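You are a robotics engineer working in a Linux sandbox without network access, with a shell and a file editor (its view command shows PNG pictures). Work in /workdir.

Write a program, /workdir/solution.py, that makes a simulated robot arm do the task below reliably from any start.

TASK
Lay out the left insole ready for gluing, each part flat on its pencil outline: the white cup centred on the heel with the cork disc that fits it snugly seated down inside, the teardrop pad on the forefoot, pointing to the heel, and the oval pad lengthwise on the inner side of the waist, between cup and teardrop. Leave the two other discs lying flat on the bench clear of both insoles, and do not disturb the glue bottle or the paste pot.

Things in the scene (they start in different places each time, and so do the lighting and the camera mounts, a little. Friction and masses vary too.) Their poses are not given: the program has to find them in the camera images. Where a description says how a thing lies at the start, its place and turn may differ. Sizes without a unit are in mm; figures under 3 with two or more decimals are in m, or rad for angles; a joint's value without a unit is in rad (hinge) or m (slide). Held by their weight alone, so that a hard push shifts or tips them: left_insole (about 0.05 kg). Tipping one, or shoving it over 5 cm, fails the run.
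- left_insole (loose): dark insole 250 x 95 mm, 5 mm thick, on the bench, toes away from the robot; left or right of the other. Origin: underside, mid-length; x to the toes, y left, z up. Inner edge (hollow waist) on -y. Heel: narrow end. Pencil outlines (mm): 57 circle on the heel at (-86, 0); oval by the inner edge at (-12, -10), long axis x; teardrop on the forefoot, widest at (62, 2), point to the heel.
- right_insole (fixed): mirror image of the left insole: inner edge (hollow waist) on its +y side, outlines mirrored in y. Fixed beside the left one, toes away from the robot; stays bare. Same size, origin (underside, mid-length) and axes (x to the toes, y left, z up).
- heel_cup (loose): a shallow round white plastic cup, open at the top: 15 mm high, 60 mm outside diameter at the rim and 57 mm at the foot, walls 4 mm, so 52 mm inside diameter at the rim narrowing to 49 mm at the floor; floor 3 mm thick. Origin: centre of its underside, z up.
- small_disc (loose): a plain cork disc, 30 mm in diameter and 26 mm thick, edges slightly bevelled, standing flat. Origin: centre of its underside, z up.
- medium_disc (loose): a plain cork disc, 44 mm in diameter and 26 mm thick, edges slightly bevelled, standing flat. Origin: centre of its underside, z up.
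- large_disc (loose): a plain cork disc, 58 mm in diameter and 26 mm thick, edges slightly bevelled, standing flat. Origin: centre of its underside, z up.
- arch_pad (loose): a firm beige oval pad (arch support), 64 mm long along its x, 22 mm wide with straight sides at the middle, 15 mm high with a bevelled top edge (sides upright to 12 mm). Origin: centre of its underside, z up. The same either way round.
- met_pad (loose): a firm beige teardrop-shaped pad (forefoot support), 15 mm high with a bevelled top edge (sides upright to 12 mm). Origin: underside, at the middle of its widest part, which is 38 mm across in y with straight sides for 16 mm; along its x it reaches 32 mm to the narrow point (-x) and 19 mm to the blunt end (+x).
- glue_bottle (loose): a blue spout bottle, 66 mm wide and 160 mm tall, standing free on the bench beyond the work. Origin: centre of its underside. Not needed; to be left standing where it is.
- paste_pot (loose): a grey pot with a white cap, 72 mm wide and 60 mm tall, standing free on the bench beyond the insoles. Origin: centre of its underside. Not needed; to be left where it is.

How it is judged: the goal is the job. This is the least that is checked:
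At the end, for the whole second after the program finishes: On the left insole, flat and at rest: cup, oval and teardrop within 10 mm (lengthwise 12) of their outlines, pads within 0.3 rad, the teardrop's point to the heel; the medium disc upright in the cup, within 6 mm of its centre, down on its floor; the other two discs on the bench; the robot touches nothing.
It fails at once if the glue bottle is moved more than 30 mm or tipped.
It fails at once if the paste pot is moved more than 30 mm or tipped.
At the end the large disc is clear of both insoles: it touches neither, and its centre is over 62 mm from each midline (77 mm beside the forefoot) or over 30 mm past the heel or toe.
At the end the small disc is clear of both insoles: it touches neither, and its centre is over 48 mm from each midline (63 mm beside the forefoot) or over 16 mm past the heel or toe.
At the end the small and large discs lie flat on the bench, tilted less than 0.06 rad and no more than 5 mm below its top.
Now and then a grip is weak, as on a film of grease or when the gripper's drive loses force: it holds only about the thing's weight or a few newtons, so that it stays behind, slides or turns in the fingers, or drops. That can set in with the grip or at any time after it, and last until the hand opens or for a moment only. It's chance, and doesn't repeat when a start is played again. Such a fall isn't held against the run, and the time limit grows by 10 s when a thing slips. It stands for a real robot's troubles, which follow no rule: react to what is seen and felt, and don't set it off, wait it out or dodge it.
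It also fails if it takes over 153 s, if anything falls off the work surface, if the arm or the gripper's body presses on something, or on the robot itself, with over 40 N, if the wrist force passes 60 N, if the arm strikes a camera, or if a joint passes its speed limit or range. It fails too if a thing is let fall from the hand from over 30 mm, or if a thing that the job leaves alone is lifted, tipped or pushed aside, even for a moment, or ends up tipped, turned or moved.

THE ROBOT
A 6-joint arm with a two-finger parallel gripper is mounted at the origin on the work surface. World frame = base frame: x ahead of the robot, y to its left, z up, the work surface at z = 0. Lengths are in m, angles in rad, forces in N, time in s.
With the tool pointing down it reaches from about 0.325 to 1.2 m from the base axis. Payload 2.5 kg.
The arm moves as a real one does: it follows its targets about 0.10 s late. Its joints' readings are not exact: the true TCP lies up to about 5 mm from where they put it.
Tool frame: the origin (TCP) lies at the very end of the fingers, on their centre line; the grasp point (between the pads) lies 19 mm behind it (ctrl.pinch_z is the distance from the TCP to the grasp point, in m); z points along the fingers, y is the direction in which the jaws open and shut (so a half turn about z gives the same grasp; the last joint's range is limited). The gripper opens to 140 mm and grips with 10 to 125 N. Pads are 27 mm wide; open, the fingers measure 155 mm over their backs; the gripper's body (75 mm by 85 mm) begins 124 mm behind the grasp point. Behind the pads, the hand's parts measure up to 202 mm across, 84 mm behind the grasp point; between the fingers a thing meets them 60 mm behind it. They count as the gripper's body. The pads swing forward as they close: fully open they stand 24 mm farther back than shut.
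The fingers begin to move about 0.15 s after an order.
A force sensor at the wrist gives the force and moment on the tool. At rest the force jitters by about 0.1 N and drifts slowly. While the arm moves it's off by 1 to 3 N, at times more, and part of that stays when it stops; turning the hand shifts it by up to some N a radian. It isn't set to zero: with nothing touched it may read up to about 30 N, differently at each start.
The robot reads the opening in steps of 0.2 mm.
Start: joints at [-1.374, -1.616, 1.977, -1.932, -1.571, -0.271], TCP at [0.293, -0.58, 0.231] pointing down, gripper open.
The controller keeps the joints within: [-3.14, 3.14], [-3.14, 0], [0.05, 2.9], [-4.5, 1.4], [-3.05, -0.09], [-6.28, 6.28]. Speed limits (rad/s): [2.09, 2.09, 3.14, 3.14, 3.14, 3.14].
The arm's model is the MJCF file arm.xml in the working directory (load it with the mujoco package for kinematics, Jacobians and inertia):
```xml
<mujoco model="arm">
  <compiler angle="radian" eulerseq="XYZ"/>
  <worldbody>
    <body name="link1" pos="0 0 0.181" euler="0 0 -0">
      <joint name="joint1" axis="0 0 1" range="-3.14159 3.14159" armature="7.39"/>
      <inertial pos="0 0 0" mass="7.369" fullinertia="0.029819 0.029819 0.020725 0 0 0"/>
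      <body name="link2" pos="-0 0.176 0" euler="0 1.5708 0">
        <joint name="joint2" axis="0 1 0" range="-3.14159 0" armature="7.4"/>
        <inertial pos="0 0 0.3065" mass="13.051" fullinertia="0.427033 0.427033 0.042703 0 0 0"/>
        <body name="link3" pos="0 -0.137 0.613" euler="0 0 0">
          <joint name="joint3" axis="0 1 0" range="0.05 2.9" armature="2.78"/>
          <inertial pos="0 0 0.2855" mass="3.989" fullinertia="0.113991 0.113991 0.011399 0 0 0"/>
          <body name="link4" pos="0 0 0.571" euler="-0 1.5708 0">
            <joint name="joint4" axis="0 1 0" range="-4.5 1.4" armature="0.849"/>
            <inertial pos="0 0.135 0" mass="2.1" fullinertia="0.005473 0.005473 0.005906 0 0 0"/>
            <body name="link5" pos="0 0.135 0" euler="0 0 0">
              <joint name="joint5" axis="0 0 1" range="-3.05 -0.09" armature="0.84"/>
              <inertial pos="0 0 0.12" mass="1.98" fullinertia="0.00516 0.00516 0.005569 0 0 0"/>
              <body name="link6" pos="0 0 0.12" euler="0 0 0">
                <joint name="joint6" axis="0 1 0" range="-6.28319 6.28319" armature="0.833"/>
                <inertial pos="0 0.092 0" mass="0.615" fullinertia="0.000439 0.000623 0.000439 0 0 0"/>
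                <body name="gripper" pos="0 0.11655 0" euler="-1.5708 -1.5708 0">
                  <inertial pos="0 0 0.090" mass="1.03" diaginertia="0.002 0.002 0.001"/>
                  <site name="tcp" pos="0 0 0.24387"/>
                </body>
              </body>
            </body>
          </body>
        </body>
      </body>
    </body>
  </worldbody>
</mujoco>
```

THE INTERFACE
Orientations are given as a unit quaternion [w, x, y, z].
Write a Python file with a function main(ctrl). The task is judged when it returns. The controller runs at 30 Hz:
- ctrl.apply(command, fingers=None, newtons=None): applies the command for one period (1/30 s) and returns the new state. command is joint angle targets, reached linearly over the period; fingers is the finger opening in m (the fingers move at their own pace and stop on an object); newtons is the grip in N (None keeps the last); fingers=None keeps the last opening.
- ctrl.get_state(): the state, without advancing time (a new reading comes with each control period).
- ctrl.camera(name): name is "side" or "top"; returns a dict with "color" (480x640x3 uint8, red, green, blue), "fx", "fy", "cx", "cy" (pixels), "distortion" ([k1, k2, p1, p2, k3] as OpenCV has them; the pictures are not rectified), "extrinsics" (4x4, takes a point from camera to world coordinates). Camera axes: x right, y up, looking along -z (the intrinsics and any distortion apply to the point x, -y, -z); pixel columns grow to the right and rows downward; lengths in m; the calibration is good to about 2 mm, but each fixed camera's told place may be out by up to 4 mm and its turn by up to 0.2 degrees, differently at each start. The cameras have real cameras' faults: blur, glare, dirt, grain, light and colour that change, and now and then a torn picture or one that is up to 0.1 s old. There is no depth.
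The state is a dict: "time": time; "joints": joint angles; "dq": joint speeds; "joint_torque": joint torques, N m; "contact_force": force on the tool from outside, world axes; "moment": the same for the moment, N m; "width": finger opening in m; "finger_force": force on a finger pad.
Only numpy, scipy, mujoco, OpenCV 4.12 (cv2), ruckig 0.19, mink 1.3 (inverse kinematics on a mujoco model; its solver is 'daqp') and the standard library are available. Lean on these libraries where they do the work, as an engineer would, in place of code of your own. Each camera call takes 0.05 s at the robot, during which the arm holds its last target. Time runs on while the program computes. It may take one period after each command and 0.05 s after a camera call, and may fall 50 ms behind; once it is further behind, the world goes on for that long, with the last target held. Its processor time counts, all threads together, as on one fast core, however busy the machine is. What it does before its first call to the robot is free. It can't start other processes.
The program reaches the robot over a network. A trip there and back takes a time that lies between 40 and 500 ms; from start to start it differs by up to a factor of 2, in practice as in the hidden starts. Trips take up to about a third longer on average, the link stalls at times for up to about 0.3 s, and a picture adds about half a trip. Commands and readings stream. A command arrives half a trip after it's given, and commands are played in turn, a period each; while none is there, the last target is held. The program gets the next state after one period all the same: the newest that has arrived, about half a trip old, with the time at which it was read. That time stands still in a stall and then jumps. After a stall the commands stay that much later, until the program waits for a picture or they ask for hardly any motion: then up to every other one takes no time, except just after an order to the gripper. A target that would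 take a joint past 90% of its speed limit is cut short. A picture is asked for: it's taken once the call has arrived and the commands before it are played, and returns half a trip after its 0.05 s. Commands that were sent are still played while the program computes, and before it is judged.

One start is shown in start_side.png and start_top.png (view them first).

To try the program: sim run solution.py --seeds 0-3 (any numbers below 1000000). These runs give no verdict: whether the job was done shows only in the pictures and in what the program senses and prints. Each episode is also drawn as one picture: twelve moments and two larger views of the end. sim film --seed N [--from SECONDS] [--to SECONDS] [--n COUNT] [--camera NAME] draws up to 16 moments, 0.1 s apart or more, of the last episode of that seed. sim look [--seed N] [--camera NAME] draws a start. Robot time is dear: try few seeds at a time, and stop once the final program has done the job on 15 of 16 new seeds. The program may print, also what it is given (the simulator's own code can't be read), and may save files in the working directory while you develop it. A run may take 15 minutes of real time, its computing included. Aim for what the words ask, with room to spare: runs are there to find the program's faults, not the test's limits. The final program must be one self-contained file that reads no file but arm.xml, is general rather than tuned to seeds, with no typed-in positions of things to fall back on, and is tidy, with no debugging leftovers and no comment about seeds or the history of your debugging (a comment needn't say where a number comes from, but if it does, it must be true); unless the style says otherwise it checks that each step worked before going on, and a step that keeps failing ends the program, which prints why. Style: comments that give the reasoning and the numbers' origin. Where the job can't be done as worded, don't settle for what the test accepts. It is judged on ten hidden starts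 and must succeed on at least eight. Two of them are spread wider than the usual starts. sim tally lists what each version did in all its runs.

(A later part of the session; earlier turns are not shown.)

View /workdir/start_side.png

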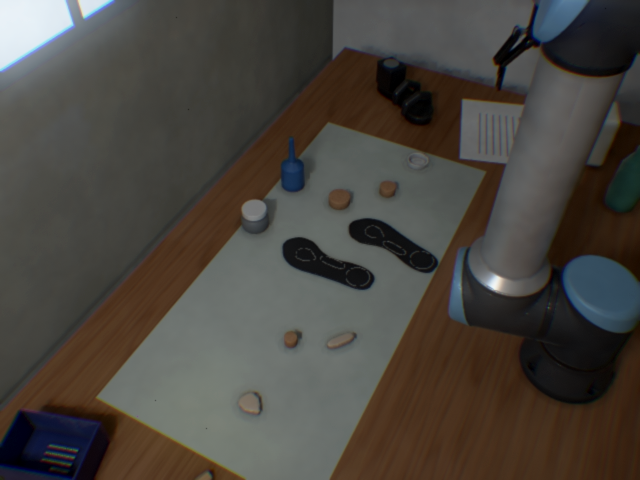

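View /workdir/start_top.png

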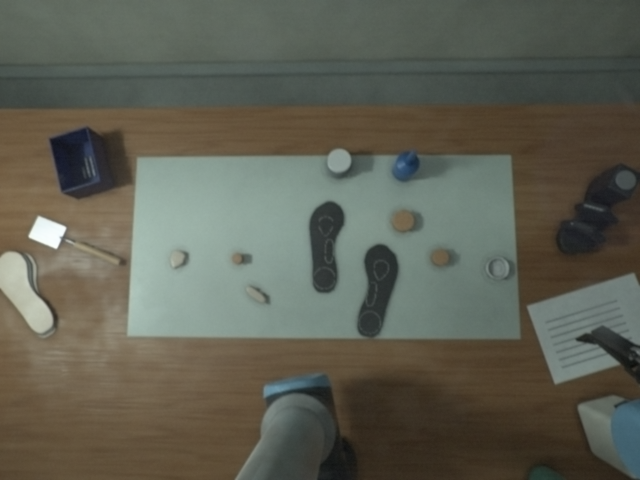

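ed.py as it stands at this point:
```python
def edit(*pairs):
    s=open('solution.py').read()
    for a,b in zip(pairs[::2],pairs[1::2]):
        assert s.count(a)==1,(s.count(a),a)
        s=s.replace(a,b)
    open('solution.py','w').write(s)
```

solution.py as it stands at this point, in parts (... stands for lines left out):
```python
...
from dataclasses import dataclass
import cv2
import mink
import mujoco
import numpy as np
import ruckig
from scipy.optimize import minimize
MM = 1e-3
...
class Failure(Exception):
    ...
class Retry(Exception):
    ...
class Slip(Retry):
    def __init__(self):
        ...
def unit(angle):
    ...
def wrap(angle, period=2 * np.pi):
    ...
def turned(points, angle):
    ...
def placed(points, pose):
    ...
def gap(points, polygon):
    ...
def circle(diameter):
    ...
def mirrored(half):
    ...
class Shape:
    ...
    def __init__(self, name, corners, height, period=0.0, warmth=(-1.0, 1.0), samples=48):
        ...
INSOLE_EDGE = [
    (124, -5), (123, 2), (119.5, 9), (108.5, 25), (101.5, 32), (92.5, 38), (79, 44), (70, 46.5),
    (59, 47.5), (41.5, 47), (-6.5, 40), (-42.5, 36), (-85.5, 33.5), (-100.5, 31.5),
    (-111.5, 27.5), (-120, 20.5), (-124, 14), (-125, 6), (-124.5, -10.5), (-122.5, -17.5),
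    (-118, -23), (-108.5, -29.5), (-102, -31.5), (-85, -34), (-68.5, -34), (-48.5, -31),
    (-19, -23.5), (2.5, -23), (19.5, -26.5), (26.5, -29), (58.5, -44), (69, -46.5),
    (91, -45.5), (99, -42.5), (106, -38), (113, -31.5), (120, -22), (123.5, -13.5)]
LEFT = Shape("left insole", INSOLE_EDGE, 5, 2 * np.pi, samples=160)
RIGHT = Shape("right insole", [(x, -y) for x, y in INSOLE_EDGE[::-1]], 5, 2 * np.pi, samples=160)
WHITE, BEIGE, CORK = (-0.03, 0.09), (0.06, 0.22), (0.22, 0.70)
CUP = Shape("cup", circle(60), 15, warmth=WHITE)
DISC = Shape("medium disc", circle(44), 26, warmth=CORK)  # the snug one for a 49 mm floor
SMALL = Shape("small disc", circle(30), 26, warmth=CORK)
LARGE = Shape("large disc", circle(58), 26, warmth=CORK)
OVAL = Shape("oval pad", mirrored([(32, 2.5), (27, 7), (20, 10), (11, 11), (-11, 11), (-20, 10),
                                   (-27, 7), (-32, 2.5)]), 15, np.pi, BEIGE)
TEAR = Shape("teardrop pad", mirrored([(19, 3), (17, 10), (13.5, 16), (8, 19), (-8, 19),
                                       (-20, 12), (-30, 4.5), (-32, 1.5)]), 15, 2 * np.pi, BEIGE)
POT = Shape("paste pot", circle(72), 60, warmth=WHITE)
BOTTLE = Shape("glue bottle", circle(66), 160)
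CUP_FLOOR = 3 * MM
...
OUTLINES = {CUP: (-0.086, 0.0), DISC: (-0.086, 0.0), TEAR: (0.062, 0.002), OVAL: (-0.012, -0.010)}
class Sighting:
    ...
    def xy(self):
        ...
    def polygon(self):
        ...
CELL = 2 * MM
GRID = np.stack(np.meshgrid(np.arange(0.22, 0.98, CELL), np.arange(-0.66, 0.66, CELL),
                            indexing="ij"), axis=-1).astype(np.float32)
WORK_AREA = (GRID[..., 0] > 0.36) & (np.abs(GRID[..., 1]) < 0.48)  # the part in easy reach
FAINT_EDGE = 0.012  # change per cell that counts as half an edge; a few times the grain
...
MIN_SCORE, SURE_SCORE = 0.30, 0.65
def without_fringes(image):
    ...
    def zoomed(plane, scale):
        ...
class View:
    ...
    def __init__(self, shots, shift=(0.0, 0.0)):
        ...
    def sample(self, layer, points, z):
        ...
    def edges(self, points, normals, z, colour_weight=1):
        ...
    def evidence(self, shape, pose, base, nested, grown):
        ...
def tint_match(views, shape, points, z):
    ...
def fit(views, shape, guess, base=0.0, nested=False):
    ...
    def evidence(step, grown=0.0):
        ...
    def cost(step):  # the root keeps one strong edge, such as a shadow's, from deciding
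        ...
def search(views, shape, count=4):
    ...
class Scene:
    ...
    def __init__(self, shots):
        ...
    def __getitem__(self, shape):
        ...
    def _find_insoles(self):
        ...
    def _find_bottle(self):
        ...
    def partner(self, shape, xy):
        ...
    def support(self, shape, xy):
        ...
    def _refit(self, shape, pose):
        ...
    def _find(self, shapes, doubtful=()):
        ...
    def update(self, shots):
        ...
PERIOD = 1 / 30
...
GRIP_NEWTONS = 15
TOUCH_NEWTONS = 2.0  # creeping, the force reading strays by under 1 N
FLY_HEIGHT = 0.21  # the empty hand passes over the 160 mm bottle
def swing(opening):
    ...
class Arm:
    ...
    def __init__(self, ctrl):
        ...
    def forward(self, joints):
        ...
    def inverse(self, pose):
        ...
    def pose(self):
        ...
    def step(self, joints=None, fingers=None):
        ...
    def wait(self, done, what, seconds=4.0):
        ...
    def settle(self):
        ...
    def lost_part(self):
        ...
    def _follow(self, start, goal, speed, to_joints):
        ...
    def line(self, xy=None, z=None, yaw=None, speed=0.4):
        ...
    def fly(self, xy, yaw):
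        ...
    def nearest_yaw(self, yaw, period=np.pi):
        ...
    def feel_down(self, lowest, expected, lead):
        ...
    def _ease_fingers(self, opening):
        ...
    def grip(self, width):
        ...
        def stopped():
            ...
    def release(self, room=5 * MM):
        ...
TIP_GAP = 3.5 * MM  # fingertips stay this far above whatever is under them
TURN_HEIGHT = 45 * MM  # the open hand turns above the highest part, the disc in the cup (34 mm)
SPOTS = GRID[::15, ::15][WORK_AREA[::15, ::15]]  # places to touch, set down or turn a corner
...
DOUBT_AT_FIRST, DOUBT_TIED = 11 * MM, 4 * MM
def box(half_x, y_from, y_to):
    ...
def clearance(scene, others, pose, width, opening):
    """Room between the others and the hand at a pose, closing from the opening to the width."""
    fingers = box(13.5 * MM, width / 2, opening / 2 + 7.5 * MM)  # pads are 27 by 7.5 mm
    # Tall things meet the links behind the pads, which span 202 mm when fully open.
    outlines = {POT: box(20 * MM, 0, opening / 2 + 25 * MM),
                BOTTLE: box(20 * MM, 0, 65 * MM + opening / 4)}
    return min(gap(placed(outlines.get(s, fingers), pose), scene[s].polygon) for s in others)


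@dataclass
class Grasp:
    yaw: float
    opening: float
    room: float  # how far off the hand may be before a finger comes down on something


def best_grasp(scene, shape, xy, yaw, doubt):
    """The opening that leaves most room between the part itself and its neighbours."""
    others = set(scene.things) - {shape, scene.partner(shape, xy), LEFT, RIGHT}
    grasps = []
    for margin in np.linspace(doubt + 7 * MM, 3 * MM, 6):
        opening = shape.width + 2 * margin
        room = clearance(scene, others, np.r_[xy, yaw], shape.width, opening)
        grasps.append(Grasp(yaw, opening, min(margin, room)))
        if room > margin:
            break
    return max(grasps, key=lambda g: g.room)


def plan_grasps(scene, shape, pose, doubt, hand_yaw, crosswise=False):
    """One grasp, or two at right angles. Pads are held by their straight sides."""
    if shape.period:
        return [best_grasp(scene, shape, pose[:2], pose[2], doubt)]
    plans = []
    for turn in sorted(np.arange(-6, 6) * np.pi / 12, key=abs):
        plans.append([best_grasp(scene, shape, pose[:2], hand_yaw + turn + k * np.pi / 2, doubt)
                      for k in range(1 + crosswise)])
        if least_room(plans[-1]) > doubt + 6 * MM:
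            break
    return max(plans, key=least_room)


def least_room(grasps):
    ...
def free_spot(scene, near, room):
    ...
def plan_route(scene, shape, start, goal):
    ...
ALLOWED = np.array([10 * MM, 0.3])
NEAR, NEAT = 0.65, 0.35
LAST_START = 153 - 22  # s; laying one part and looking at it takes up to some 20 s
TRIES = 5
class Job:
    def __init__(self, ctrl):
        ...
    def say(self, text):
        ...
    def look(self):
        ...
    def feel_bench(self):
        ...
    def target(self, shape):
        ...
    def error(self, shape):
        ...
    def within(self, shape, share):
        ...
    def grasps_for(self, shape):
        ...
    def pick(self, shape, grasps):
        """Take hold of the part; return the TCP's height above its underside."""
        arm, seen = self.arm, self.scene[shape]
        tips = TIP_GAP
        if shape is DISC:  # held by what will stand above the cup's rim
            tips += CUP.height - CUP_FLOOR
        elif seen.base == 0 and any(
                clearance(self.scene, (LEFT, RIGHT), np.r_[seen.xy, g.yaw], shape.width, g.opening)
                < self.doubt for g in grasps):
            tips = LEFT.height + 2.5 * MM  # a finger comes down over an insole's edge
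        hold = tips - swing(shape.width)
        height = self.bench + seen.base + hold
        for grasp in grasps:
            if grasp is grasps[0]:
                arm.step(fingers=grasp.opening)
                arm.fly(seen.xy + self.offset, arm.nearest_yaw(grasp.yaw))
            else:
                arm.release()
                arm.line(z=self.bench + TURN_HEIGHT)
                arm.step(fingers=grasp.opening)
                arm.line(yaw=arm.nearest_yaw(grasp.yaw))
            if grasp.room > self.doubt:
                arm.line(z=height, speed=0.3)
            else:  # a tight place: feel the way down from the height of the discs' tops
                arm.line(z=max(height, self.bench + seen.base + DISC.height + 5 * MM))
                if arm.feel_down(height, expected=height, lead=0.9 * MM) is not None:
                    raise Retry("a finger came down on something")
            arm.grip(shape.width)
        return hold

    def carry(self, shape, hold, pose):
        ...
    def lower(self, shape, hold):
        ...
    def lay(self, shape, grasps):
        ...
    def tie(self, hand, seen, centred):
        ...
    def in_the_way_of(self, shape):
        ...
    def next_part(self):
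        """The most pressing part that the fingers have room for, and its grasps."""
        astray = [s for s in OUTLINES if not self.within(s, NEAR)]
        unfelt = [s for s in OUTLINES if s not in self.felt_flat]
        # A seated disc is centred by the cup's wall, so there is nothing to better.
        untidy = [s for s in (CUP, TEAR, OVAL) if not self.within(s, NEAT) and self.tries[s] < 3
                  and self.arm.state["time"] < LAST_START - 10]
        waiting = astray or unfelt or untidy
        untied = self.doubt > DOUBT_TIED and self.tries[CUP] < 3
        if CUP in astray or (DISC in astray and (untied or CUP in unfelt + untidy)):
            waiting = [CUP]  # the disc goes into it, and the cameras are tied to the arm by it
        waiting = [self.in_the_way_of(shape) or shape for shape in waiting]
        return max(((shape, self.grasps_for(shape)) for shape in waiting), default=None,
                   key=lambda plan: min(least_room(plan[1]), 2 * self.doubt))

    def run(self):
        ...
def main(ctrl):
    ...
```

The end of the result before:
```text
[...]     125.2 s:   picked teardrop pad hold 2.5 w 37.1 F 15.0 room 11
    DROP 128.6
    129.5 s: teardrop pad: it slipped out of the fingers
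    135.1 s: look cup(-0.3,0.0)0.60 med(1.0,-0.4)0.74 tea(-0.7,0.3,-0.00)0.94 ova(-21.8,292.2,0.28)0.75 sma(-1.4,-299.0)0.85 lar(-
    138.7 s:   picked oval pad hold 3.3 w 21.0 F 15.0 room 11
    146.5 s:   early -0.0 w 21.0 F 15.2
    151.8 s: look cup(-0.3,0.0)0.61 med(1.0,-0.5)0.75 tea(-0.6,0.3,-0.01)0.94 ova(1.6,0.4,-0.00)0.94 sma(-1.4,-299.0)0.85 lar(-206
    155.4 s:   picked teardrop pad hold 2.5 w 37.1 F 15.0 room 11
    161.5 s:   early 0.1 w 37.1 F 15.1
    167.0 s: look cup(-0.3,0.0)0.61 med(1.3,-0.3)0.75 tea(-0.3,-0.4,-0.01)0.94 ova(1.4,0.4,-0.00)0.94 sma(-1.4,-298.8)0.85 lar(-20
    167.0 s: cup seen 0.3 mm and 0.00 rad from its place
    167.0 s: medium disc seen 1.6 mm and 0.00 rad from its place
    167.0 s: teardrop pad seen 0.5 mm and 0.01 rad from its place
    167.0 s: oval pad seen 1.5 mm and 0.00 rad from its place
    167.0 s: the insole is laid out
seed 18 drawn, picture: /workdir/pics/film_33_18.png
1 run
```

```bash
cd /workdir; awk '($1>19.3&&$1<20.8)||($1>33.4&&$1<34.9)||($1>47.5&&$1<48.8)' data/log26560.txt | awk 'NR%2'; sim film --seed 18 --from 33.5 --to 35 --n 6 --camera side
```

```text
19.32 560.99 -128.62 6.66 -1.57 -2.44 -4.87 0.46 75.2 0.0
19.39 560.99 -128.63 6.66 -1.57 -2.43 -5.0 0.57 71.28 0.0
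19.46 560.99 -128.63 6.66 -1.57 -2.49 -4.74 0.55 67.2 0.0
19.54 561.0 -128.63 6.67 -1.57 -2.39 -4.94 0.59 62.33 0.0
19.6 561.03 -128.65 6.7 -1.57 -5.35 -3.35 12.68 59.03 12.51
19.65 561.26 -128.78 6.92 -1.57 -3.52 -4.4 5.25 58.72 14.5
19.72 561.26 -128.78 6.92 -1.57 -3.29 -4.56 5.44 58.72 14.51
19.78 561.25 -128.77 6.92 -1.57 -3.28 -4.54 5.22 58.72 14.51
19.84 561.26 -128.78 6.92 -1.57 -3.28 -4.61 5.29 58.72 14.51
19.92 561.25 -128.77 6.92 -1.57 -3.2 -4.54 5.19 58.72 14.51
19.99 561.25 -128.77 6.92 -1.57 -3.22 -4.59 5.24 58.72 14.51
20.01 561.25 -128.78 6.92 -1.57 -3.22 -4.49 5.35 58.72 14.51
20.07 561.25 -128.77 6.92 -1.57 -3.28 -4.56 5.21 58.72 14.51
20.2 561.21 -128.75 7.03 -1.57 -2.3 -5.24 0.57 58.72 15.08
20.27 560.88 -128.57 8.04 -1.57 -2.72 -4.87 -0.65 56.83 17.08
20.34 560.76 -128.51 11.07 -1.57 -2.19 -5.09 -0.43 57.78 6.24
20.41 560.79 -128.53 16.02 -1.57 -2.56 -4.33 -0.01 57.46 0.11
20.48 560.94 -128.6 21.79 -1.57 -2.75 -4.87 0.59 48.2 0.0
20.54 561.1 -128.68 26.85 -1.57 -2.43 -4.76 1.04 48.04 0.0
20.61 561.2 -128.73 30.04 -1.57 -2.57 -4.95 0.88 48.04 0.0
20.68 561.19 -128.72 31.34 -1.57 -2.9 -4.86 0.69 48.04 0.0
20.73 561.12 -128.6 31.64 -1.57 -2.48 -5.09 0.42 48.04 0.0
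33.49 549.65 -119.99 6.66 -1.57 -2.78 -5.06 0.45 66.25 0.0
33.52 549.65 -119.99 6.66 -1.57 -2.45 -5.05 0.67 64.21 0.05
33.59 549.65 -119.99 6.66 -1.57 -2.63 -5.06 0.48 60.29 0.0
33.7 549.85 -120.1 6.85 -1.57 -2.81 -4.77 4.02 57.15 14.7
33.77 549.85 -120.11 6.85 -1.57 -2.99 -4.92 4.01 57.15 14.69
33.83 549.82 -120.09 6.83 -1.57 -2.35 -5.18 1.29 56.99 15.32
33.89 549.76 -120.06 6.76 -1.57 -2.78 -4.98 0.4 57.78 5.97
33.94 549.67 -120.0 6.69 -1.57 -2.64 -5.01 0.56 58.25 1.25
34.01 549.66 -120.0 6.67 -1.57 -2.57 -5.08 0.62 58.25 0.63
34.09 549.66 -120.0 6.67 -1.57 -2.62 -5.15 0.63 58.25 0.61
34.16 549.66 -120.0 6.67 -1.57 -2.56 -5.02 0.7 58.25 0.6
34.22 549.62 -119.98 6.8 -1.57 -2.32 -5.07 0.13 58.25 0.6
34.29 549.53 -119.93 7.77 -1.57 -2.42 -5.18 -0.15 58.25 0.6
34.36 549.44 -119.89 10.58 -1.57 -2.8 -5.18 -0.36 58.25 0.58
34.42 549.45 -119.9 15.35 -1.57 -2.39 -5.33 0.15 58.09 0.0
34.45 549.49 -119.92 17.46 -1.57 -2.23 -5.34 0.73 56.21 0.0
34.52 549.63 -119.99 23.17 -1.57 -2.26 -5.35 0.56 48.2 0.0
34.62 549.85 -120.09 29.76 -1.57 -2.3 -5.31 0.97 48.04 0.0
34.71 549.83 -120.08 31.41 -1.57 -2.64 -5.12 0.65 48.04 0.0
34.77 549.77 -119.98 31.66 -1.57 -2.82 -5.34 0.66 48.04 0.0
34.83 549.75 -119.22 31.7 -1.57 -2.73 -6.0 0.52 48.04 0.0
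47.52 546.48 -111.69 6.66 -1.57 -2.78 -5.07 0.45 74.42 0.0
47.6 546.48 -111.69 6.66 -1.57 -2.68 -5.05 0.76 70.18 0.0
47.64 546.48 -111.68 6.66 -1.57 -2.71 -5.08 0.6 67.2 0.0
47.65 546.48 -111.68 6.66 -1.57 -2.56 -5.02 0.54 66.72 0.0
47.72 546.49 -111.69 6.67 -1.57 -2.52 -5.1 0.59 62.64 0.0
47.85 546.7 -111.8 6.85 -1.57 -2.98 -4.7 3.86 57.15 14.67
47.92 546.69 -111.8 6.85 -1.57 -2.96 -4.81 4.13 57.15 14.69
47.99 546.69 -111.8 6.85 -1.57 -2.94 -4.78 4.03 57.15 14.69
48.06 546.69 -111.8 6.85 -1.57 -2.8 -4.75 3.96 57.15 14.69
48.12 546.69 -111.79 6.85 -1.57 -2.88 -4.9 4.03 57.15 14.69
48.17 546.69 -111.8 6.85 -1.57 -2.91 -4.9 4.0 57.15 14.69
48.23 546.69 -111.8 6.85 -1.57 -2.91 -4.92 4.07 57.15 14.69
48.32 546.68 -111.8 6.86 -1.57 -2.84 -4.9 3.54 57.15 14.69
48.4 546.46 -111.68 7.17 -1.57 -2.85 -5.19 -0.17 56.99 15.09
48.46 546.31 -111.6 8.58 -1.57 -2.79 -5.43 -0.66 56.99 15.09
48.52 546.24 -111.57 11.6 -1.57 -2.9 -5.03 -0.78 56.99 15.09
48.57 546.3 -111.59 15.23 -1.57 -2.75 -4.78 -0.23 56.99 15.09
48.63 546.39 -111.64 20.56 -1.57 -3.03 -5.02 0.28 56.99 15.09
48.72 546.57 -111.73 27.37 -1.57 -2.73 -5.49 0.78 56.99 15.09
48.76 546.64 -111.76 29.08 -1.57 -2.94 -5.78 0.88 56.99 15.09
picture: /workdir/pics/part_1_18.png
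```

```bash
cd /workdir; python - <<'E'
from ed import edit
s=open('solution.py').read()
def between(a,b): return s[s.index(a):s.index(b)]
edit('''comes down on something

''','''comes down on something
    shallow: bool = False  # a finger is over an insole's edge, so the hand has to stay higher

''',
'''    return max(grasps, key=lambda g: g.room)
''','''    best = max(grasps, key=lambda g: g.room)
    best.shallow = shape is not DISC and scene.support(shape, xy) == 0 and clearance(
        scene, (LEFT, RIGHT), np.r_[xy, yaw], shape.width, best.opening) < doubt
    return best
''',
'''> doubt + 6 * MM:
            break
    return max(plans, key=least_room)
''','''> doubt + 6 * MM and not plans[-1][-1].shallow:
            break
    # The last grasp carries the part, so a deep hold there is worth a little room.
    return max(plans, key=lambda plan: least_room(plan) - 3 * MM * plan[-1].shallow)
''',
between("        tips = TIP_GAP\n","            if grasp is grasps[0]"),
'''        for grasp in grasps:
            tips = LEFT.height + 2.5 * MM if grasp.shallow else TIP_GAP
            if shape is DISC:  # held by what will stand above the cup's rim
                tips += CUP.height - CUP_FLOOR
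            hold = tips - swing(shape.width)
            height = self.bench + seen.base + hold
''',
between("        unfelt = [s for","        waiting = [self.in_the"),
'''        # The disc can look centred while it hangs on the rim, so it must be felt on the floor.
        unseated = [] if DISC in self.felt_flat else [DISC]
        # The others can only lie flat where they are seen; they are bettered if time allows.
        untidy = [s for s in (CUP, TEAR, OVAL)
                  if not (self.within(s, NEAT) and s in self.felt_flat)
                  and self.tries[s] < 4 and self.arm.state["time"] < LAST_START]
        waiting = astray or unseated or untidy
        untied = self.doubt > DOUBT_TIED and self.tries[CUP] < 4
        if CUP in astray or (DISC in astray and (untied or not self.within(CUP, NEAT))
                             and self.tries[CUP] < TRIES):
            waiting = [CUP]  # the disc goes into it, and the cameras are tied to the arm by it
''')
edit('''        untied = self.doubt > DOUBT_TIED and self.tries[CUP] < 4
        if CUP in astray or (DISC in astray and (untied or not self.within(CUP, NEAT))
                             and self.tries[CUP] < TRIES):
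''','''        cup_ready = self.doubt == DOUBT_TIED and self.within(CUP, NEAT)
        if CUP in astray or (DISC in astray and not cup_ready and self.tries[CUP] < 4):
''',"TRIES = 5","TRIES = 6")
E
cat solution.py; awk 'length>100' solution.py; python tv.py $(seq -f 'f%g' 100 159) 0 1 5 16 19 20 22 23 | grep -c FAIL
```

```text
"""Lay out the left insole: cup and cork disc on the heel, oval at the waist, teardrop in front.

Seeing: the known outline of each thing is matched against the edges in both cameras.
Accuracy: the cameras and the joint readings are each out by some mm, more than the 2.5 mm of
play between disc and cup. So the bench's height is found by touch, and the cup, once centred
in the hand and set down, serves as the mark that ties the cameras to the arm.
Checking: after every move the arm stands back and looks. Whatever is not on its outline,
after a slip for instance, is picked up from where it is seen and laid again.

Lengths are in m unless marked. A pose is (x, y, yaw) on the bench.
"""
from dataclasses import dataclass

import cv2
import mink
import mujoco
import numpy as np
import ruckig
from scipy.optimize import minimize

MM = 1e-3
cv2.setNumThreads(1)  # all threads are charged to the clock, so more of them gain nothing


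class Failure(Exception):
    """The job cannot go on."""


class Retry(Exception):
    """A step went wrong, but can be tried again after a fresh look."""


class Slip(Retry):
    def __init__(self):
        super().__init__("it slipped out of the fingers")


# ------------------------------------------------------------------------------------ shapes

def unit(angle):
    return np.array([np.cos(angle), np.sin(angle)])


def wrap(angle, period=2 * np.pi):
    return (angle + period / 2) % period - period / 2


def turned(points, angle):
    cos, sin = np.cos(angle), np.sin(angle)
    return np.asarray(points) @ np.array([[cos, sin], [-sin, cos]])


def placed(points, pose):
    return turned(points, pose[2]) + pose[:2]


def gap(points, polygon):
    """Least distance from the points to the polygon; negative if one is inside."""
    contour = np.float32(polygon / MM)
    return -MM * max(cv2.pointPolygonTest(contour, tuple(p), True)
                     for p in np.atleast_2d(points) / MM)


def circle(diameter):
    return unit(np.linspace(0, 2 * np.pi, 48, endpoint=False)).T * diameter / 2


def mirrored(half):
    return half + [(x, -y) for x, y in half[::-1]]


class Shape:
    """An upright prism, from its anticlockwise corners and its height in mm.

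    `period` is the turn after which it looks the same (0 if round). `warmth` is the range of
    its colour (see View), as measured in trial pictures and widened to allow for glare.
    """

    def __init__(self, name, corners, height, period=0.0, warmth=(-1.0, 1.0), samples=48):
        self.name, self.height, self.period, self.warmth = name, height * MM, period, warmth
        ring = np.vstack([corners, corners[:1]]) * MM
        run = np.r_[0, np.cumsum(np.linalg.norm(np.diff(ring, axis=0), axis=1))]
        at = np.linspace(0, run[-1], samples, endpoint=False)
        self.points = np.column_stack([np.interp(at, run, axis) for axis in ring.T])
        along = np.roll(self.points, -1, 0) - np.roll(self.points, 1, 0)
        self.normals = turned(along / np.linalg.norm(along, axis=1)[:, None], -np.pi / 2)
        self.width = np.ptp(ring[:, 1])


# The insole's edge and the pads' curves were traced from an average of rectified top pictures
# of the insoles, in the frame that puts the pencil outlines at their stated places.
INSOLE_EDGE = [
    (124, -5), (123, 2), (119.5, 9), (108.5, 25), (101.5, 32), (92.5, 38), (79, 44), (70, 46.5),
    (59, 47.5), (41.5, 47), (-6.5, 40), (-42.5, 36), (-85.5, 33.5), (-100.5, 31.5),
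    (-111.5, 27.5), (-120, 20.5), (-124, 14), (-125, 6), (-124.5, -10.5), (-122.5, -17.5),
    (-118, -23), (-108.5, -29.5), (-102, -31.5), (-85, -34), (-68.5, -34), (-48.5, -31),
    (-19, -23.5), (2.5, -23), (19.5, -26.5), (26.5, -29), (58.5, -44), (69, -46.5),
    (91, -45.5), (99, -42.5), (106, -38), (113, -31.5), (120, -22), (123.5, -13.5)]
LEFT = Shape("left insole", INSOLE_EDGE, 5, 2 * np.pi, samples=160)
RIGHT = Shape("right insole", [(x, -y) for x, y in INSOLE_EDGE[::-1]], 5, 2 * np.pi, samples=160)
WHITE, BEIGE, CORK = (-0.03, 0.09), (0.06, 0.22), (0.22, 0.70)
CUP = Shape("cup", circle(60), 15, warmth=WHITE)
DISC = Shape("medium disc", circle(44), 26, warmth=CORK)  # the snug one for a 49 mm floor
SMALL = Shape("small disc", circle(30), 26, warmth=CORK)
LARGE = Shape("large disc", circle(58), 26, warmth=CORK)
OVAL = Shape("oval pad", mirrored([(32, 2.5), (27, 7), (20, 10), (11, 11), (-11, 11), (-20, 10),
                                   (-27, 7), (-32, 2.5)]), 15, np.pi, BEIGE)
TEAR = Shape("teardrop pad", mirrored([(19, 3), (17, 10), (13.5, 16), (8, 19), (-8, 19),
                                       (-20, 12), (-30, 4.5), (-32, 1.5)]), 15, 2 * np.pi, BEIGE)
POT = Shape("paste pot", circle(72), 60, warmth=WHITE)
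BOTTLE = Shape("glue bottle", circle(66), 160)
CUP_FLOOR = 3 * MM

# Where each part belongs in the left insole's frame, in the order of laying.
OUTLINES = {CUP: (-0.086, 0.0), DISC: (-0.086, 0.0), TEAR: (0.062, 0.002), OVAL: (-0.012, -0.010)}


@dataclass
class Sighting:
    shape: Shape
    pose: np.ndarray
    base: float = 0.0  # height of the underside
    score: float = 1.0  # how well the pictures bear it out, at most 1

    @property
    def xy(self):
        return self.pose[:2]

    @property
    def polygon(self):
        return placed(self.shape.points, self.pose)


# ------------------------------------------------------------------------------------ seeing

# The searched stretch of bench, in cells a little finer than the cameras' 2.7 mm pixels.
CELL = 2 * MM
GRID = np.stack(np.meshgrid(np.arange(0.22, 0.98, CELL), np.arange(-0.66, 0.66, CELL),
                            indexing="ij"), axis=-1).astype(np.float32)
WORK_AREA = (GRID[..., 0] > 0.36) & (np.abs(GRID[..., 1]) < 0.48)  # the part in easy reach
FAINT_EDGE = 0.012  # change per cell that counts as half an edge; a few times the grain
# In trial pictures right fits scored 0.43 to 0.95, mostly over 0.65, and wrong ones mostly less.
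MIN_SCORE, SURE_SCORE = 0.30, 0.65


def without_fringes(image):
    """Undo the lens's colour fringing: rescale red and blue until their edges lie on green's."""
    height, width = image.shape[:2]

    def zoomed(plane, scale):
        matrix = cv2.getRotationMatrix2D((width / 2 - 0.5, height / 2 - 0.5), 0, scale)
        return cv2.warpAffine(plane, matrix, (width, height), borderMode=cv2.BORDER_REPLICATE)

    planes = list(cv2.split(image))
    detail = cv2.split(image - cv2.blur(image, (7, 7)))
    for c in (0, 2):
        scale = max(np.linspace(0.9925, 1.0075, 7),
                    key=lambda s: np.sum(zoomed(detail[c], s) * detail[1]))
        planes[c] = zoomed(planes[c], scale)
    return cv2.merge(planes)


class View:
    """One camera's picture, redrawn on the plane of the bench as brightness and warmth.

    Warmth is red's excess over green and blue, with the mat as neutral. It shows cork and
    beige whatever the lamp's colour, and takes hardly any notice of shadows.
    """

    def __init__(self, shots, shift=(0.0, 0.0)):
        self.shift = np.array(shift)  # how far this camera's idea of a place is from the mean
        shot = shots[0]
        # The median of three pictures drops a torn one and tames grain and flicker.
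        a, b, c = (s["color"] for s in shots)
        image = np.maximum(np.minimum(a, b), np.minimum(np.maximum(a, b), c))
        to_world = np.asarray(shot["extrinsics"])
        self.eye = to_world[:3, 3]
        lens = np.array([[shot["fx"], 0, shot["cx"]], [0, shot["fy"], shot["cy"]], [0, 0, 1]])
        cell_to_ray = np.diag([1, -1, -1]) @ to_world[:3, :3].T @ np.column_stack(
            [(0, CELL, 0), (CELL, 0, 0), np.r_[GRID[0, 0], 0] - self.eye])
        maps = cv2.initUndistortRectifyMap(lens, np.asarray(shot["distortion"]), np.eye(3),
                                           np.linalg.inv(cell_to_ray), GRID.shape[1::-1],
                                           cv2.CV_32FC1)
        rgb = cv2.remap(without_fringes(np.float32(image)), *maps, cv2.INTER_CUBIC,
                        borderMode=cv2.BORDER_REPLICATE)
        rows, cols = GRID.shape[:2]  # the middle of the bench is mostly bare mat
        rgb /= np.median(rgb[rows // 4:-rows // 4:4, cols // 4:-cols // 4:4], axis=(0, 1))
        light = cv2.cvtColor(rgb, cv2.COLOR_RGB2GRAY)
        red = rgb[..., 0] - (rgb[..., 1] + rgb[..., 2]) / 2
        self.warmth = red / np.maximum(light, 0.05)
        # Edges are taken relative to the brightest thing nearby, so shade doesn't weaken them.
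        level = cv2.blur(cv2.dilate(cv2.blur(light, (5, 5)), np.ones((41, 41))), (31, 31))
        self.light = light / level
        self.slopes = cv2.merge([cv2.Sobel(plane, -1, *order, scale=1 / 8) / level
                                 for plane in (light, 2 * red) for order in ((0, 1), (1, 0))])

    def sample(self, layer, points, z):
        """The layer where this camera sees the points that lie at height z."""
        eye = self.eye
        on_bench = eye[:2] + (points + self.shift - eye[:2]) * (eye[2] / (eye[2] - z))
        cells = np.float32((on_bench - GRID[0, 0])[..., ::-1] / CELL)
        values = cv2.remap(layer, cells.reshape(-1, *cells.shape[-2:]), None, cv2.INTER_LINEAR)
        return values.reshape(points.shape[:-1] + layer.shape[2:])

    def edges(self, points, normals, z, colour_weight=1):
        """Strength of the edges that run square to the normals, less that of crossing ones."""
        slopes = self.sample(self.slopes, points, z).reshape(-1, 2, 2) * [[1], [colour_weight]]
        total = np.sum(slopes ** 2, axis=(1, 2)) + 1e-12
        across = np.sum(np.einsum("pcd,pd->pc", slopes, normals) ** 2, axis=1)
        return (2 * across - total) / np.sqrt(total)

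    def evidence(self, shape, pose, base, nested, grown):
        """For each point of the outline, the contrast that speaks for the shape lying there."""
        normals = turned(shape.normals, pose[2])
        points = placed(shape.points, pose) + grown * normals
        top = base + shape.height
        if shape is CUP:
            # White hardly differs from the mat, but the 4 mm rim is a bright line between
            # two shaded walls.
            outer, rim, inner = self.sample(
                self.light, np.stack([points + d * MM * normals for d in (2.5, -2, -6.5)]), top)
            return np.r_[rim - outer, rim - inner] / 2
        if shape is POT:  # its cap, slightly narrower than the pot, is what stands out
            return self.edges(points - 3 * MM * normals, normals, top)
        # The silhouette follows the foot of the walls that face the camera and the bevelled
        # top of the others.
        slant = np.sum((self.eye[:2] - points) * normals, axis=1, keepdims=True) / self.eye[2]
        facing = slant > 0
        if shape in (LEFT, RIGHT):  # dark inside, which tells its edge from a part's
            slopes = self.sample(self.slopes, points, np.where(facing, base, top))
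            return np.maximum(np.sum(slopes[:, :2] * normals, axis=1), 0)
        if nested:
            # In the cup, the disc shows only as far down as the camera sees into the 4 mm gap
            # round it, and only its colour tells its edge from the rim's.
            foot = base + np.maximum(CUP.height - CUP_FLOOR - 4 * MM / np.maximum(slant, 0.01), 0)
            slopes = self.sample(self.slopes, points, np.where(facing, foot, top - MM))
            return -np.sum(slopes[:, 2:] * normals, axis=1)
        # Beige has a third of cork's warmth, and needs it weighted to outvote its own shadow.
        return self.edges(points, normals, np.where(facing, base + MM, top - 2 * MM),
                          colour_weight=3 if shape.warmth == BEIGE else 1)


def tint_match(views, shape, points, z):
    """1 where the colour suits the shape, falling to 0 outside its range."""
    warmth = np.mean([v.sample(v.warmth, points, z) for v in views], axis=0)
    match = np.exp(-((warmth - np.clip(warmth, *shape.warmth)) / 0.04) ** 2)
    if shape.warmth == WHITE:  # or the pencil circle on a dark heel would pass for the cup's rim
        match *= np.mean([v.sample(v.light, points, z) for v in views], axis=0) > 0.55
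    return match


def fit(views, shape, guess, base=0.0, nested=False):
    """Slide and turn the outline from the guess onto the nearest edges, and score the result.

    `nested` is for the cup or the medium disc when the one is in the other.
    """
    reach = np.abs(shape.points).max()
    axes = np.diag([MM, MM, MM / reach])[:3 if shape.period else 2]  # each moves it by 1 mm

    def evidence(step, grown=0.0):
        return np.concatenate([view.evidence(shape, guess + step @ axes, base, nested, grown)
                               for view in views])

    def cost(step):  # the root keeps one strong edge, such as a shadow's, from deciding
        found = evidence(step)
        return -np.mean(found / np.sqrt(np.abs(found) + FAINT_EDGE))

    simplex = 2.5 * np.eye(len(axes) + 1, len(axes), -1)
    step = minimize(cost, simplex[0], method="Nelder-Mead",
                    options=dict(initial_simplex=simplex, xatol=0.15, fatol=1.0, maxfev=120)).x
    pose, found = guess + step @ axes, evidence(step)
    # A stronger edge just inside or outside means the size is wrong: the discs' radii differ
    # by 7 mm, which is little more than the blur.
    strongest = np.max([np.abs(found), evidence(step, -4 * MM), evidence(step, 4 * MM)], axis=0)
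    score = np.mean(found / (strongest + FAINT_EDGE))
    if not (nested and shape is CUP):
        face = placed(shape.points * 0.6, pose)
        score *= tint_match(views, shape, face, base + shape.height).mean()
    return Sighting(shape, pose, base, score)


def search(views, shape, count=4):
    """The best few fits of the shape anywhere on the bench, best first."""
    # Edge directions are correlated as doubled angles, so that it doesn't matter whether the
    # thing is lighter or darker than the mat, wood or insole behind it.
    field = 0
    for view in views:
        slopes = view.sample(view.slopes, GRID, shape.height)
        doubled = np.sum((slopes[..., ::2] + 1j * slopes[..., 1::2]) ** 2, axis=-1)
        field = field + doubled / (np.abs(doubled) + FAINT_EDGE ** 2)
    insole = shape in (LEFT, RIGHT)
    stride = 3 if insole else 1  # a big shape can be sought on a coarser grid
    grid = GRID[::stride, ::stride]
    planes = [cv2.GaussianBlur(np.float32(p), (0, 0), 0.7 * stride)[::stride, ::stride]
              for p in (field.real, field.imag)]
    # The insoles' toes point away from the robot; the pads may lie any way round.
    yaws = np.arange(-1.3, 1.3, 0.07) if insole else np.arange(0, shape.period or 0.1, np.pi / 12)
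    half = int(np.linalg.norm(shape.points, axis=1).max() / (CELL * stride)) + 2
    best, best_yaw = np.zeros(grid.shape[:2]), np.zeros(grid.shape[:2])
    for yaw in yaws:
        kernel = np.zeros((2 * half + 1, 2 * half + 1), np.complex64)
        cells = np.rint(turned(shape.points, yaw) / (CELL * stride)).astype(int) + half
        np.add.at(kernel, tuple(cells.T), (turned(shape.normals, yaw) @ [1, 1j]) ** 2)
< truncated lines 304-604 >
...ers and the hand at a pose, closing from the opening to the width."""
    fingers = box(13.5 * MM, width / 2, opening / 2 + 7.5 * MM)  # pads are 27 by 7.5 mm
    # Tall things meet the links behind the pads, which span 202 mm when fully open.
    outlines = {POT: box(20 * MM, 0, opening / 2 + 25 * MM),
                BOTTLE: box(20 * MM, 0, 65 * MM + opening / 4)}
    return min(gap(placed(outlines.get(s, fingers), pose), scene[s].polygon) for s in others)


@dataclass
class Grasp:
    yaw: float
    opening: float
    room: float  # how far off the hand may be before a finger comes down on something
    shallow: bool = False  # a finger is over an insole's edge, so the hand has to stay higher


def best_grasp(scene, shape, xy, yaw, doubt):
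    """The opening that leaves most room between the part itself and its neighbours."""
    others = set(scene.things) - {shape, scene.partner(shape, xy), LEFT, RIGHT}
    grasps = []
    for margin in np.linspace(doubt + 7 * MM, 3 * MM, 6):
        opening = shape.width + 2 * margin
        room = clearance(scene, others, np.r_[xy, yaw], shape.width, opening)
        grasps.append(Grasp(yaw, opening, min(margin, room)))
        if room > margin:
            break
    best = max(grasps, key=lambda g: g.room)
    best.shallow = shape is not DISC and scene.support(shape, xy) == 0 and clearance(
        scene, (LEFT, RIGHT), np.r_[xy, yaw], shape.width, best.opening) < doubt
    return best


def plan_grasps(scene, shape, pose, doubt, hand_yaw, crosswise=False):
    """One grasp, or two at right angles. Pads are held by their straight sides."""
    if shape.period:
        return [best_grasp(scene, shape, pose[:2], pose[2], doubt)]
    plans = []
    for turn in sorted(np.arange(-6, 6) * np.pi / 12, key=abs):
        plans.append([best_grasp(scene, shape, pose[:2], hand_yaw + turn + k * np.pi / 2, doubt)
                      for k in range(1 + crosswise)])
        if least_room(plans[-1]) > doubt + 6 * MM and not plans[-1][-1].shallow:
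            break
    # The last grasp carries the part, so a deep hold there is worth a little room.
    return max(plans, key=lambda plan: least_room(plan) - 3 * MM * plan[-1].shallow)


def least_room(grasps):
    return min(grasp.room for grasp in grasps)


def free_spot(scene, near, room):
    """The nearest place on the bench with this much room all round."""
    for spot in sorted(SPOTS, key=lambda p: np.linalg.norm(p - near)):
        if all(gap(spot, seen.polygon) > room for seen in scene.things.values()):
            return spot
    raise Failure("there is no free place on the bench")


def plan_route(scene, shape, start, goal):
    """Waypoints and height for carrying a part.

    It goes round other things where it can, and no higher than it must, so that if it slips it
    hits nothing and lands the right way up.
    """
    vias = np.vstack([goal, SPOTS])
    paths = np.vstack([np.linspace(start, vias, 25), np.linspace(vias, goal, 25)])
    cost = np.linalg.norm(vias - start, axis=1) + np.linalg.norm(vias - goal, axis=1)
    cost[1:] += 0.1  # a corner takes about as long as 0.1 m of way
    heights = np.full(len(vias), 25 * MM)
    for other in set(scene.things) - {shape, LEFT, RIGHT}:
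        # The reach of the turning hand with its part, which is wider higher up.
        reach = {BOTTLE: 0.085, POT: 0.06}.get(other, 0.045)
        room = (np.linalg.norm(paths - scene[other].xy, axis=-1).min(axis=0)
                - np.abs(other.points).max() - reach)
        cost += 20 * np.maximum(0.015 - room, 0)
        # 12 mm is as far as a part can slide down and still be held.
        heights = np.maximum(heights, (room < 0) * (scene[other].base + other.height + 12 * MM))
    choice = np.argmin(cost)
    return [vias[choice], goal] if choice else [goal], heights[choice]


# ----------------------------------------------------------------------------------- the job

# Errors are counted as shares of what the job allows (10 mm, 0.3 rad). A part must be seen
# within NEAR, which leaves room for errors in seeing, and is bettered to NEAT if time allows.
ALLOWED = np.array([10 * MM, 0.3])
NEAR, NEAT = 0.65, 0.35
LAST_START = 153 - 22  # s; laying one part and looking at it takes up to some 20 s
TRIES = 6


class Job:
    def __init__(self, ctrl):
        self.arm = Arm(ctrl)
        self.scene = None
        self.bench = 0.0  # the bench's height by the joint readings
        self.offset = np.zeros(2)  # a place by the joint readings, less that by the cameras
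        self.doubt = DOUBT_AT_FIRST
        self.felt_flat = set()  # parts that came down on their support at the right height
        self.extra_time = 0.0  # the time limit grows by 10 s with each slip
        self.tries = dict.fromkeys(OUTLINES, 0)

    def say(self, text):
        print(f"{self.arm.state['time']:5.1f} s: {text}")

    def look(self):
        """Stand back where the arm started, out of both cameras' way, and update the scene."""
        arm = self.arm
        if self.scene:
            arm.fly(arm.start[:2], arm.nearest_yaw(arm.start[3]))
        for _ in range(3):
            rounds = [[arm.ctrl.camera(name) for name in ("top", "side")] for _ in range(3)]
            shots = list(zip(*rounds))
            try:
                if self.scene:
                    self.scene.update(shots)
                else:
                    self.scene = Scene(shots)
            except Retry as trouble:
                reason = str(trouble)
                self.say(reason)
            else:
                arm.step()
                return
        raise Failure(reason)

    def feel_bench(self):
        """Touch the bench beside the insole: 5 mm of error is too much for 12 mm high sides."""
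        arm = self.arm
        arm.step(fingers=0.0)
        arm.fly(free_spot(self.scene, self.scene[LEFT].xy - (0.04, 0), 0.05), arm.pose[3])
        arm.line(z=15 * MM)
        arm.line(z=6 * MM, speed=0.05)
        self.bench = arm.feel_down(-8 * MM, expected=6 * MM, lead=0.5 * MM)
        if self.bench is None:
            raise Failure("the bench can't be felt where it should be")

    def target(self, shape):
        """Where the part belongs: on its outline, or in the cup wherever that now stands."""
        insole = self.scene[LEFT].pose
        return np.r_[self.scene[CUP].xy if shape is DISC else placed(OUTLINES[shape], insole),
                     insole[2]]

    def error(self, shape):
        miss = self.scene[shape].pose - self.target(shape)
        return np.linalg.norm(miss[:2]), abs(wrap(miss[2], shape.period)) if shape.period else 0.0

    def within(self, shape, share):
        return np.all(self.error(shape) < share * ALLOWED)

    def grasps_for(self, shape):
        # A grip centres a part only along the jaws. Gripping twice, at right angles, centres a
        # round one exactly, as the disc needs, and the cup while it has to serve as the mark.
        pose = self.scene[shape].pose
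        if shape is DISC or self.doubt > DOUBT_TIED:
            grasps = plan_grasps(self.scene, shape, pose, self.doubt, 0.0, crosswise=True)
            if least_room(grasps) > self.doubt:
                return grasps
        return plan_grasps(self.scene, shape, pose, self.doubt, 0.0)

    def pick(self, shape, grasps):
        """Take hold of the part; return the TCP's height above its underside."""
        arm, seen = self.arm, self.scene[shape]
        for grasp in grasps:
            tips = LEFT.height + 2.5 * MM if grasp.shallow else TIP_GAP
            if shape is DISC:  # held by what will stand above the cup's rim
                tips += CUP.height - CUP_FLOOR
            hold = tips - swing(shape.width)
            height = self.bench + seen.base + hold
            if grasp is grasps[0]:
                arm.step(fingers=grasp.opening)
                arm.fly(seen.xy + self.offset, arm.nearest_yaw(grasp.yaw))
            else:
                arm.release()
                arm.line(z=self.bench + TURN_HEIGHT)
                arm.step(fingers=grasp.opening)
                arm.line(yaw=arm.nearest_yaw(grasp.yaw))
            if grasp.room > self.doubt:
                arm.line(z=height, speed=0.3)
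            else:  # a tight place: feel the way down from the height of the discs' tops
                arm.line(z=max(height, self.bench + seen.base + DISC.height + 5 * MM))
                if arm.feel_down(height, expected=height, lead=0.9 * MM) is not None:
                    raise Retry("a finger came down on something")
            arm.grip(shape.width)
        return hold

    def carry(self, shape, hold, pose):
        """Bring the held part over the pose."""
        arm, seen = self.arm, self.scene[shape]
        here, yaw = arm.pose[:2] - self.offset, arm.pose[3]
        waypoints, height = plan_route(self.scene, shape, here, pose[:2])
        if shape.period:
            turn = wrap(pose[2] - seen.pose[2], shape.period)
            if abs(yaw + turn) > 4.5:  # the long way round, to stay in the wrist's range
                turn -= np.sign(turn) * shape.period
        else:
            turn = plan_grasps(self.scene, shape, pose, DOUBT_TIED, yaw)[0].yaw - yaw
        arm.line(z=self.bench + height + hold, speed=0.15)
        for count, xy in enumerate(waypoints, 1):
            arm.line(xy + self.offset, yaw=yaw + turn * count / len(waypoints), speed=0.22)
        arm.settle()  # a part lost at the last moment would lie under the descending fingers
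        for moved in (CUP, DISC) if self.scene.partner(shape, seen.xy) is DISC else (shape,):
            self.scene.things[moved] = Sighting(moved, pose, self.scene.support(moved, pose[:2]))

    def lower(self, shape, hold):
        """Lower the held part until it touches; return how much higher than expected that was."""
        rest = self.bench + self.scene[shape].base + hold
        # From here down the disc may meet the cup's rim, a part that has slid in the fingers
        # may touch early, and the fingertips may meet one that has just fallen out.
        self.arm.line(z=rest + (14 if shape is DISC else 12) * MM, speed=0.1)
        touch = self.arm.feel_down(rest - 5 * MM, expected=rest, lead=1.5 * MM)
        return -5 * MM if touch is None else touch - rest

    def lay(self, shape, grasps):
        """Move one part to its place, and learn from where it is then seen."""
        arm, goal = self.arm, self.target(shape)
        self.felt_flat.discard(shape)
        try:
            hold = self.pick(shape, grasps)
            self.carry(shape, hold, goal)
            early = self.lower(shape, hold)
            if shape is DISC and early > 9 * MM:
                # The rim is 12 mm above the floor. Let go there, the disc would topple, so it
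                # goes back on the bench, and the cup is laid anew to renew the mark.
                self.carry(shape, hold, np.r_[free_spot(self.scene, goal[:2], 0.06), 0.0])
                self.lower(shape, hold)
                self.felt_flat.discard(CUP)
                self.doubt = DOUBT_AT_FIRST
                raise Retry("it caught on the cup's rim")
            if abs(early) > 2.5 * MM:
                raise Retry(f"it touched down {early / MM:+.1f} mm from the expected height")
            arm.release()
            self.felt_flat.add(shape)
        except Retry as trouble:
            self.say(f"{shape.name}: {trouble}")
            self.extra_time += 10 * isinstance(trouble, Slip)
            arm.release()
        hand = arm.pose
        self.look()
        if shape in self.felt_flat and shape is not DISC:
            self.tie(hand, self.scene[shape], centred=len(grasps) == 2)

    def tie(self, hand, seen, centred):
        """Correct the offset between arm and cameras from a part that both have located."""
        miss = hand[:2] - seen.xy - self.offset
        if np.linalg.norm(miss) > self.doubt + 5 * MM:
            return  # too far to be a matter of calibration: the part has shifted
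        if centred:
            self.offset, self.doubt = self.offset + miss, DOUBT_TIED
        else:  # a single grip fixes it only along the jaws; average with what is known
            jaws = unit(hand[3] + np.pi / 2)
            self.offset = self.offset + jaws * (miss @ jaws) / 2

    def in_the_way_of(self, shape):
        """A part that has strayed onto this one's place, or None."""
        place = placed(shape.points, self.target(shape))
        own = (shape, CUP if shape is DISC else self.scene.partner(shape, self.scene[shape].xy))
        return next((s for s in OUTLINES if s not in own
                     and gap(self.scene[s].polygon, place) < 2 * MM), None)

    def next_part(self):
        """The most pressing part that the fingers have room for, and its grasps."""
        astray = [s for s in OUTLINES if not self.within(s, NEAR)]
        # The disc can look centred while it hangs on the rim, so it must be felt on the floor.
        unseated = [] if DISC in self.felt_flat else [DISC]
        # The others can only lie flat where they are seen; they are bettered if time allows.
        untidy = [s for s in (CUP, TEAR, OVAL)
                  if not (self.within(s, NEAT) and s in self.felt_flat)
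                  and self.tries[s] < 4 and self.arm.state["time"] < LAST_START]
        waiting = astray or unseated or untidy
        cup_ready = self.doubt == DOUBT_TIED and self.within(CUP, NEAT)
        if CUP in astray or (DISC in astray and not cup_ready and self.tries[CUP] < 4):
            waiting = [CUP]  # the disc goes into it, and the cameras are tied to the arm by it
        waiting = [self.in_the_way_of(shape) or shape for shape in waiting]
        return max(((shape, self.grasps_for(shape)) for shape in waiting), default=None,
                   key=lambda plan: min(least_room(plan[1]), 2 * self.doubt))

    def run(self):
        self.look()
        self.feel_bench()
        while plan := self.next_part():
            shape = plan[0]
            if self.tries[shape] == TRIES:
                raise Failure(f"the {shape.name} is still not in place after {TRIES} tries")
            if self.arm.state["time"] > LAST_START + self.extra_time:
                raise Failure(f"no time is left to lay the {shape.name} and feel it seated")
            self.tries[shape] += 1
            self.lay(*plan)
        for shape in (SMALL, LARGE):
            if min(gap(self.scene[shape].polygon, self.scene[s].polygon)
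                   for s in (LEFT, RIGHT)) < 10 * MM:
                raise Failure(f"the parts are laid, but the {shape.name} lies against an insole")
        for shape in OUTLINES:
            distance, turn = self.error(shape)
            self.say(f"{shape.name} seen {distance / MM:.1f} mm and {turn:.2f} rad from its place")


def main(ctrl):
    job = Job(ctrl)
    try:
        job.run()
        job.say("the insole is laid out")
    except (Failure, Retry) as trouble:
        job.say(f"stopped: {trouble}")
0
```

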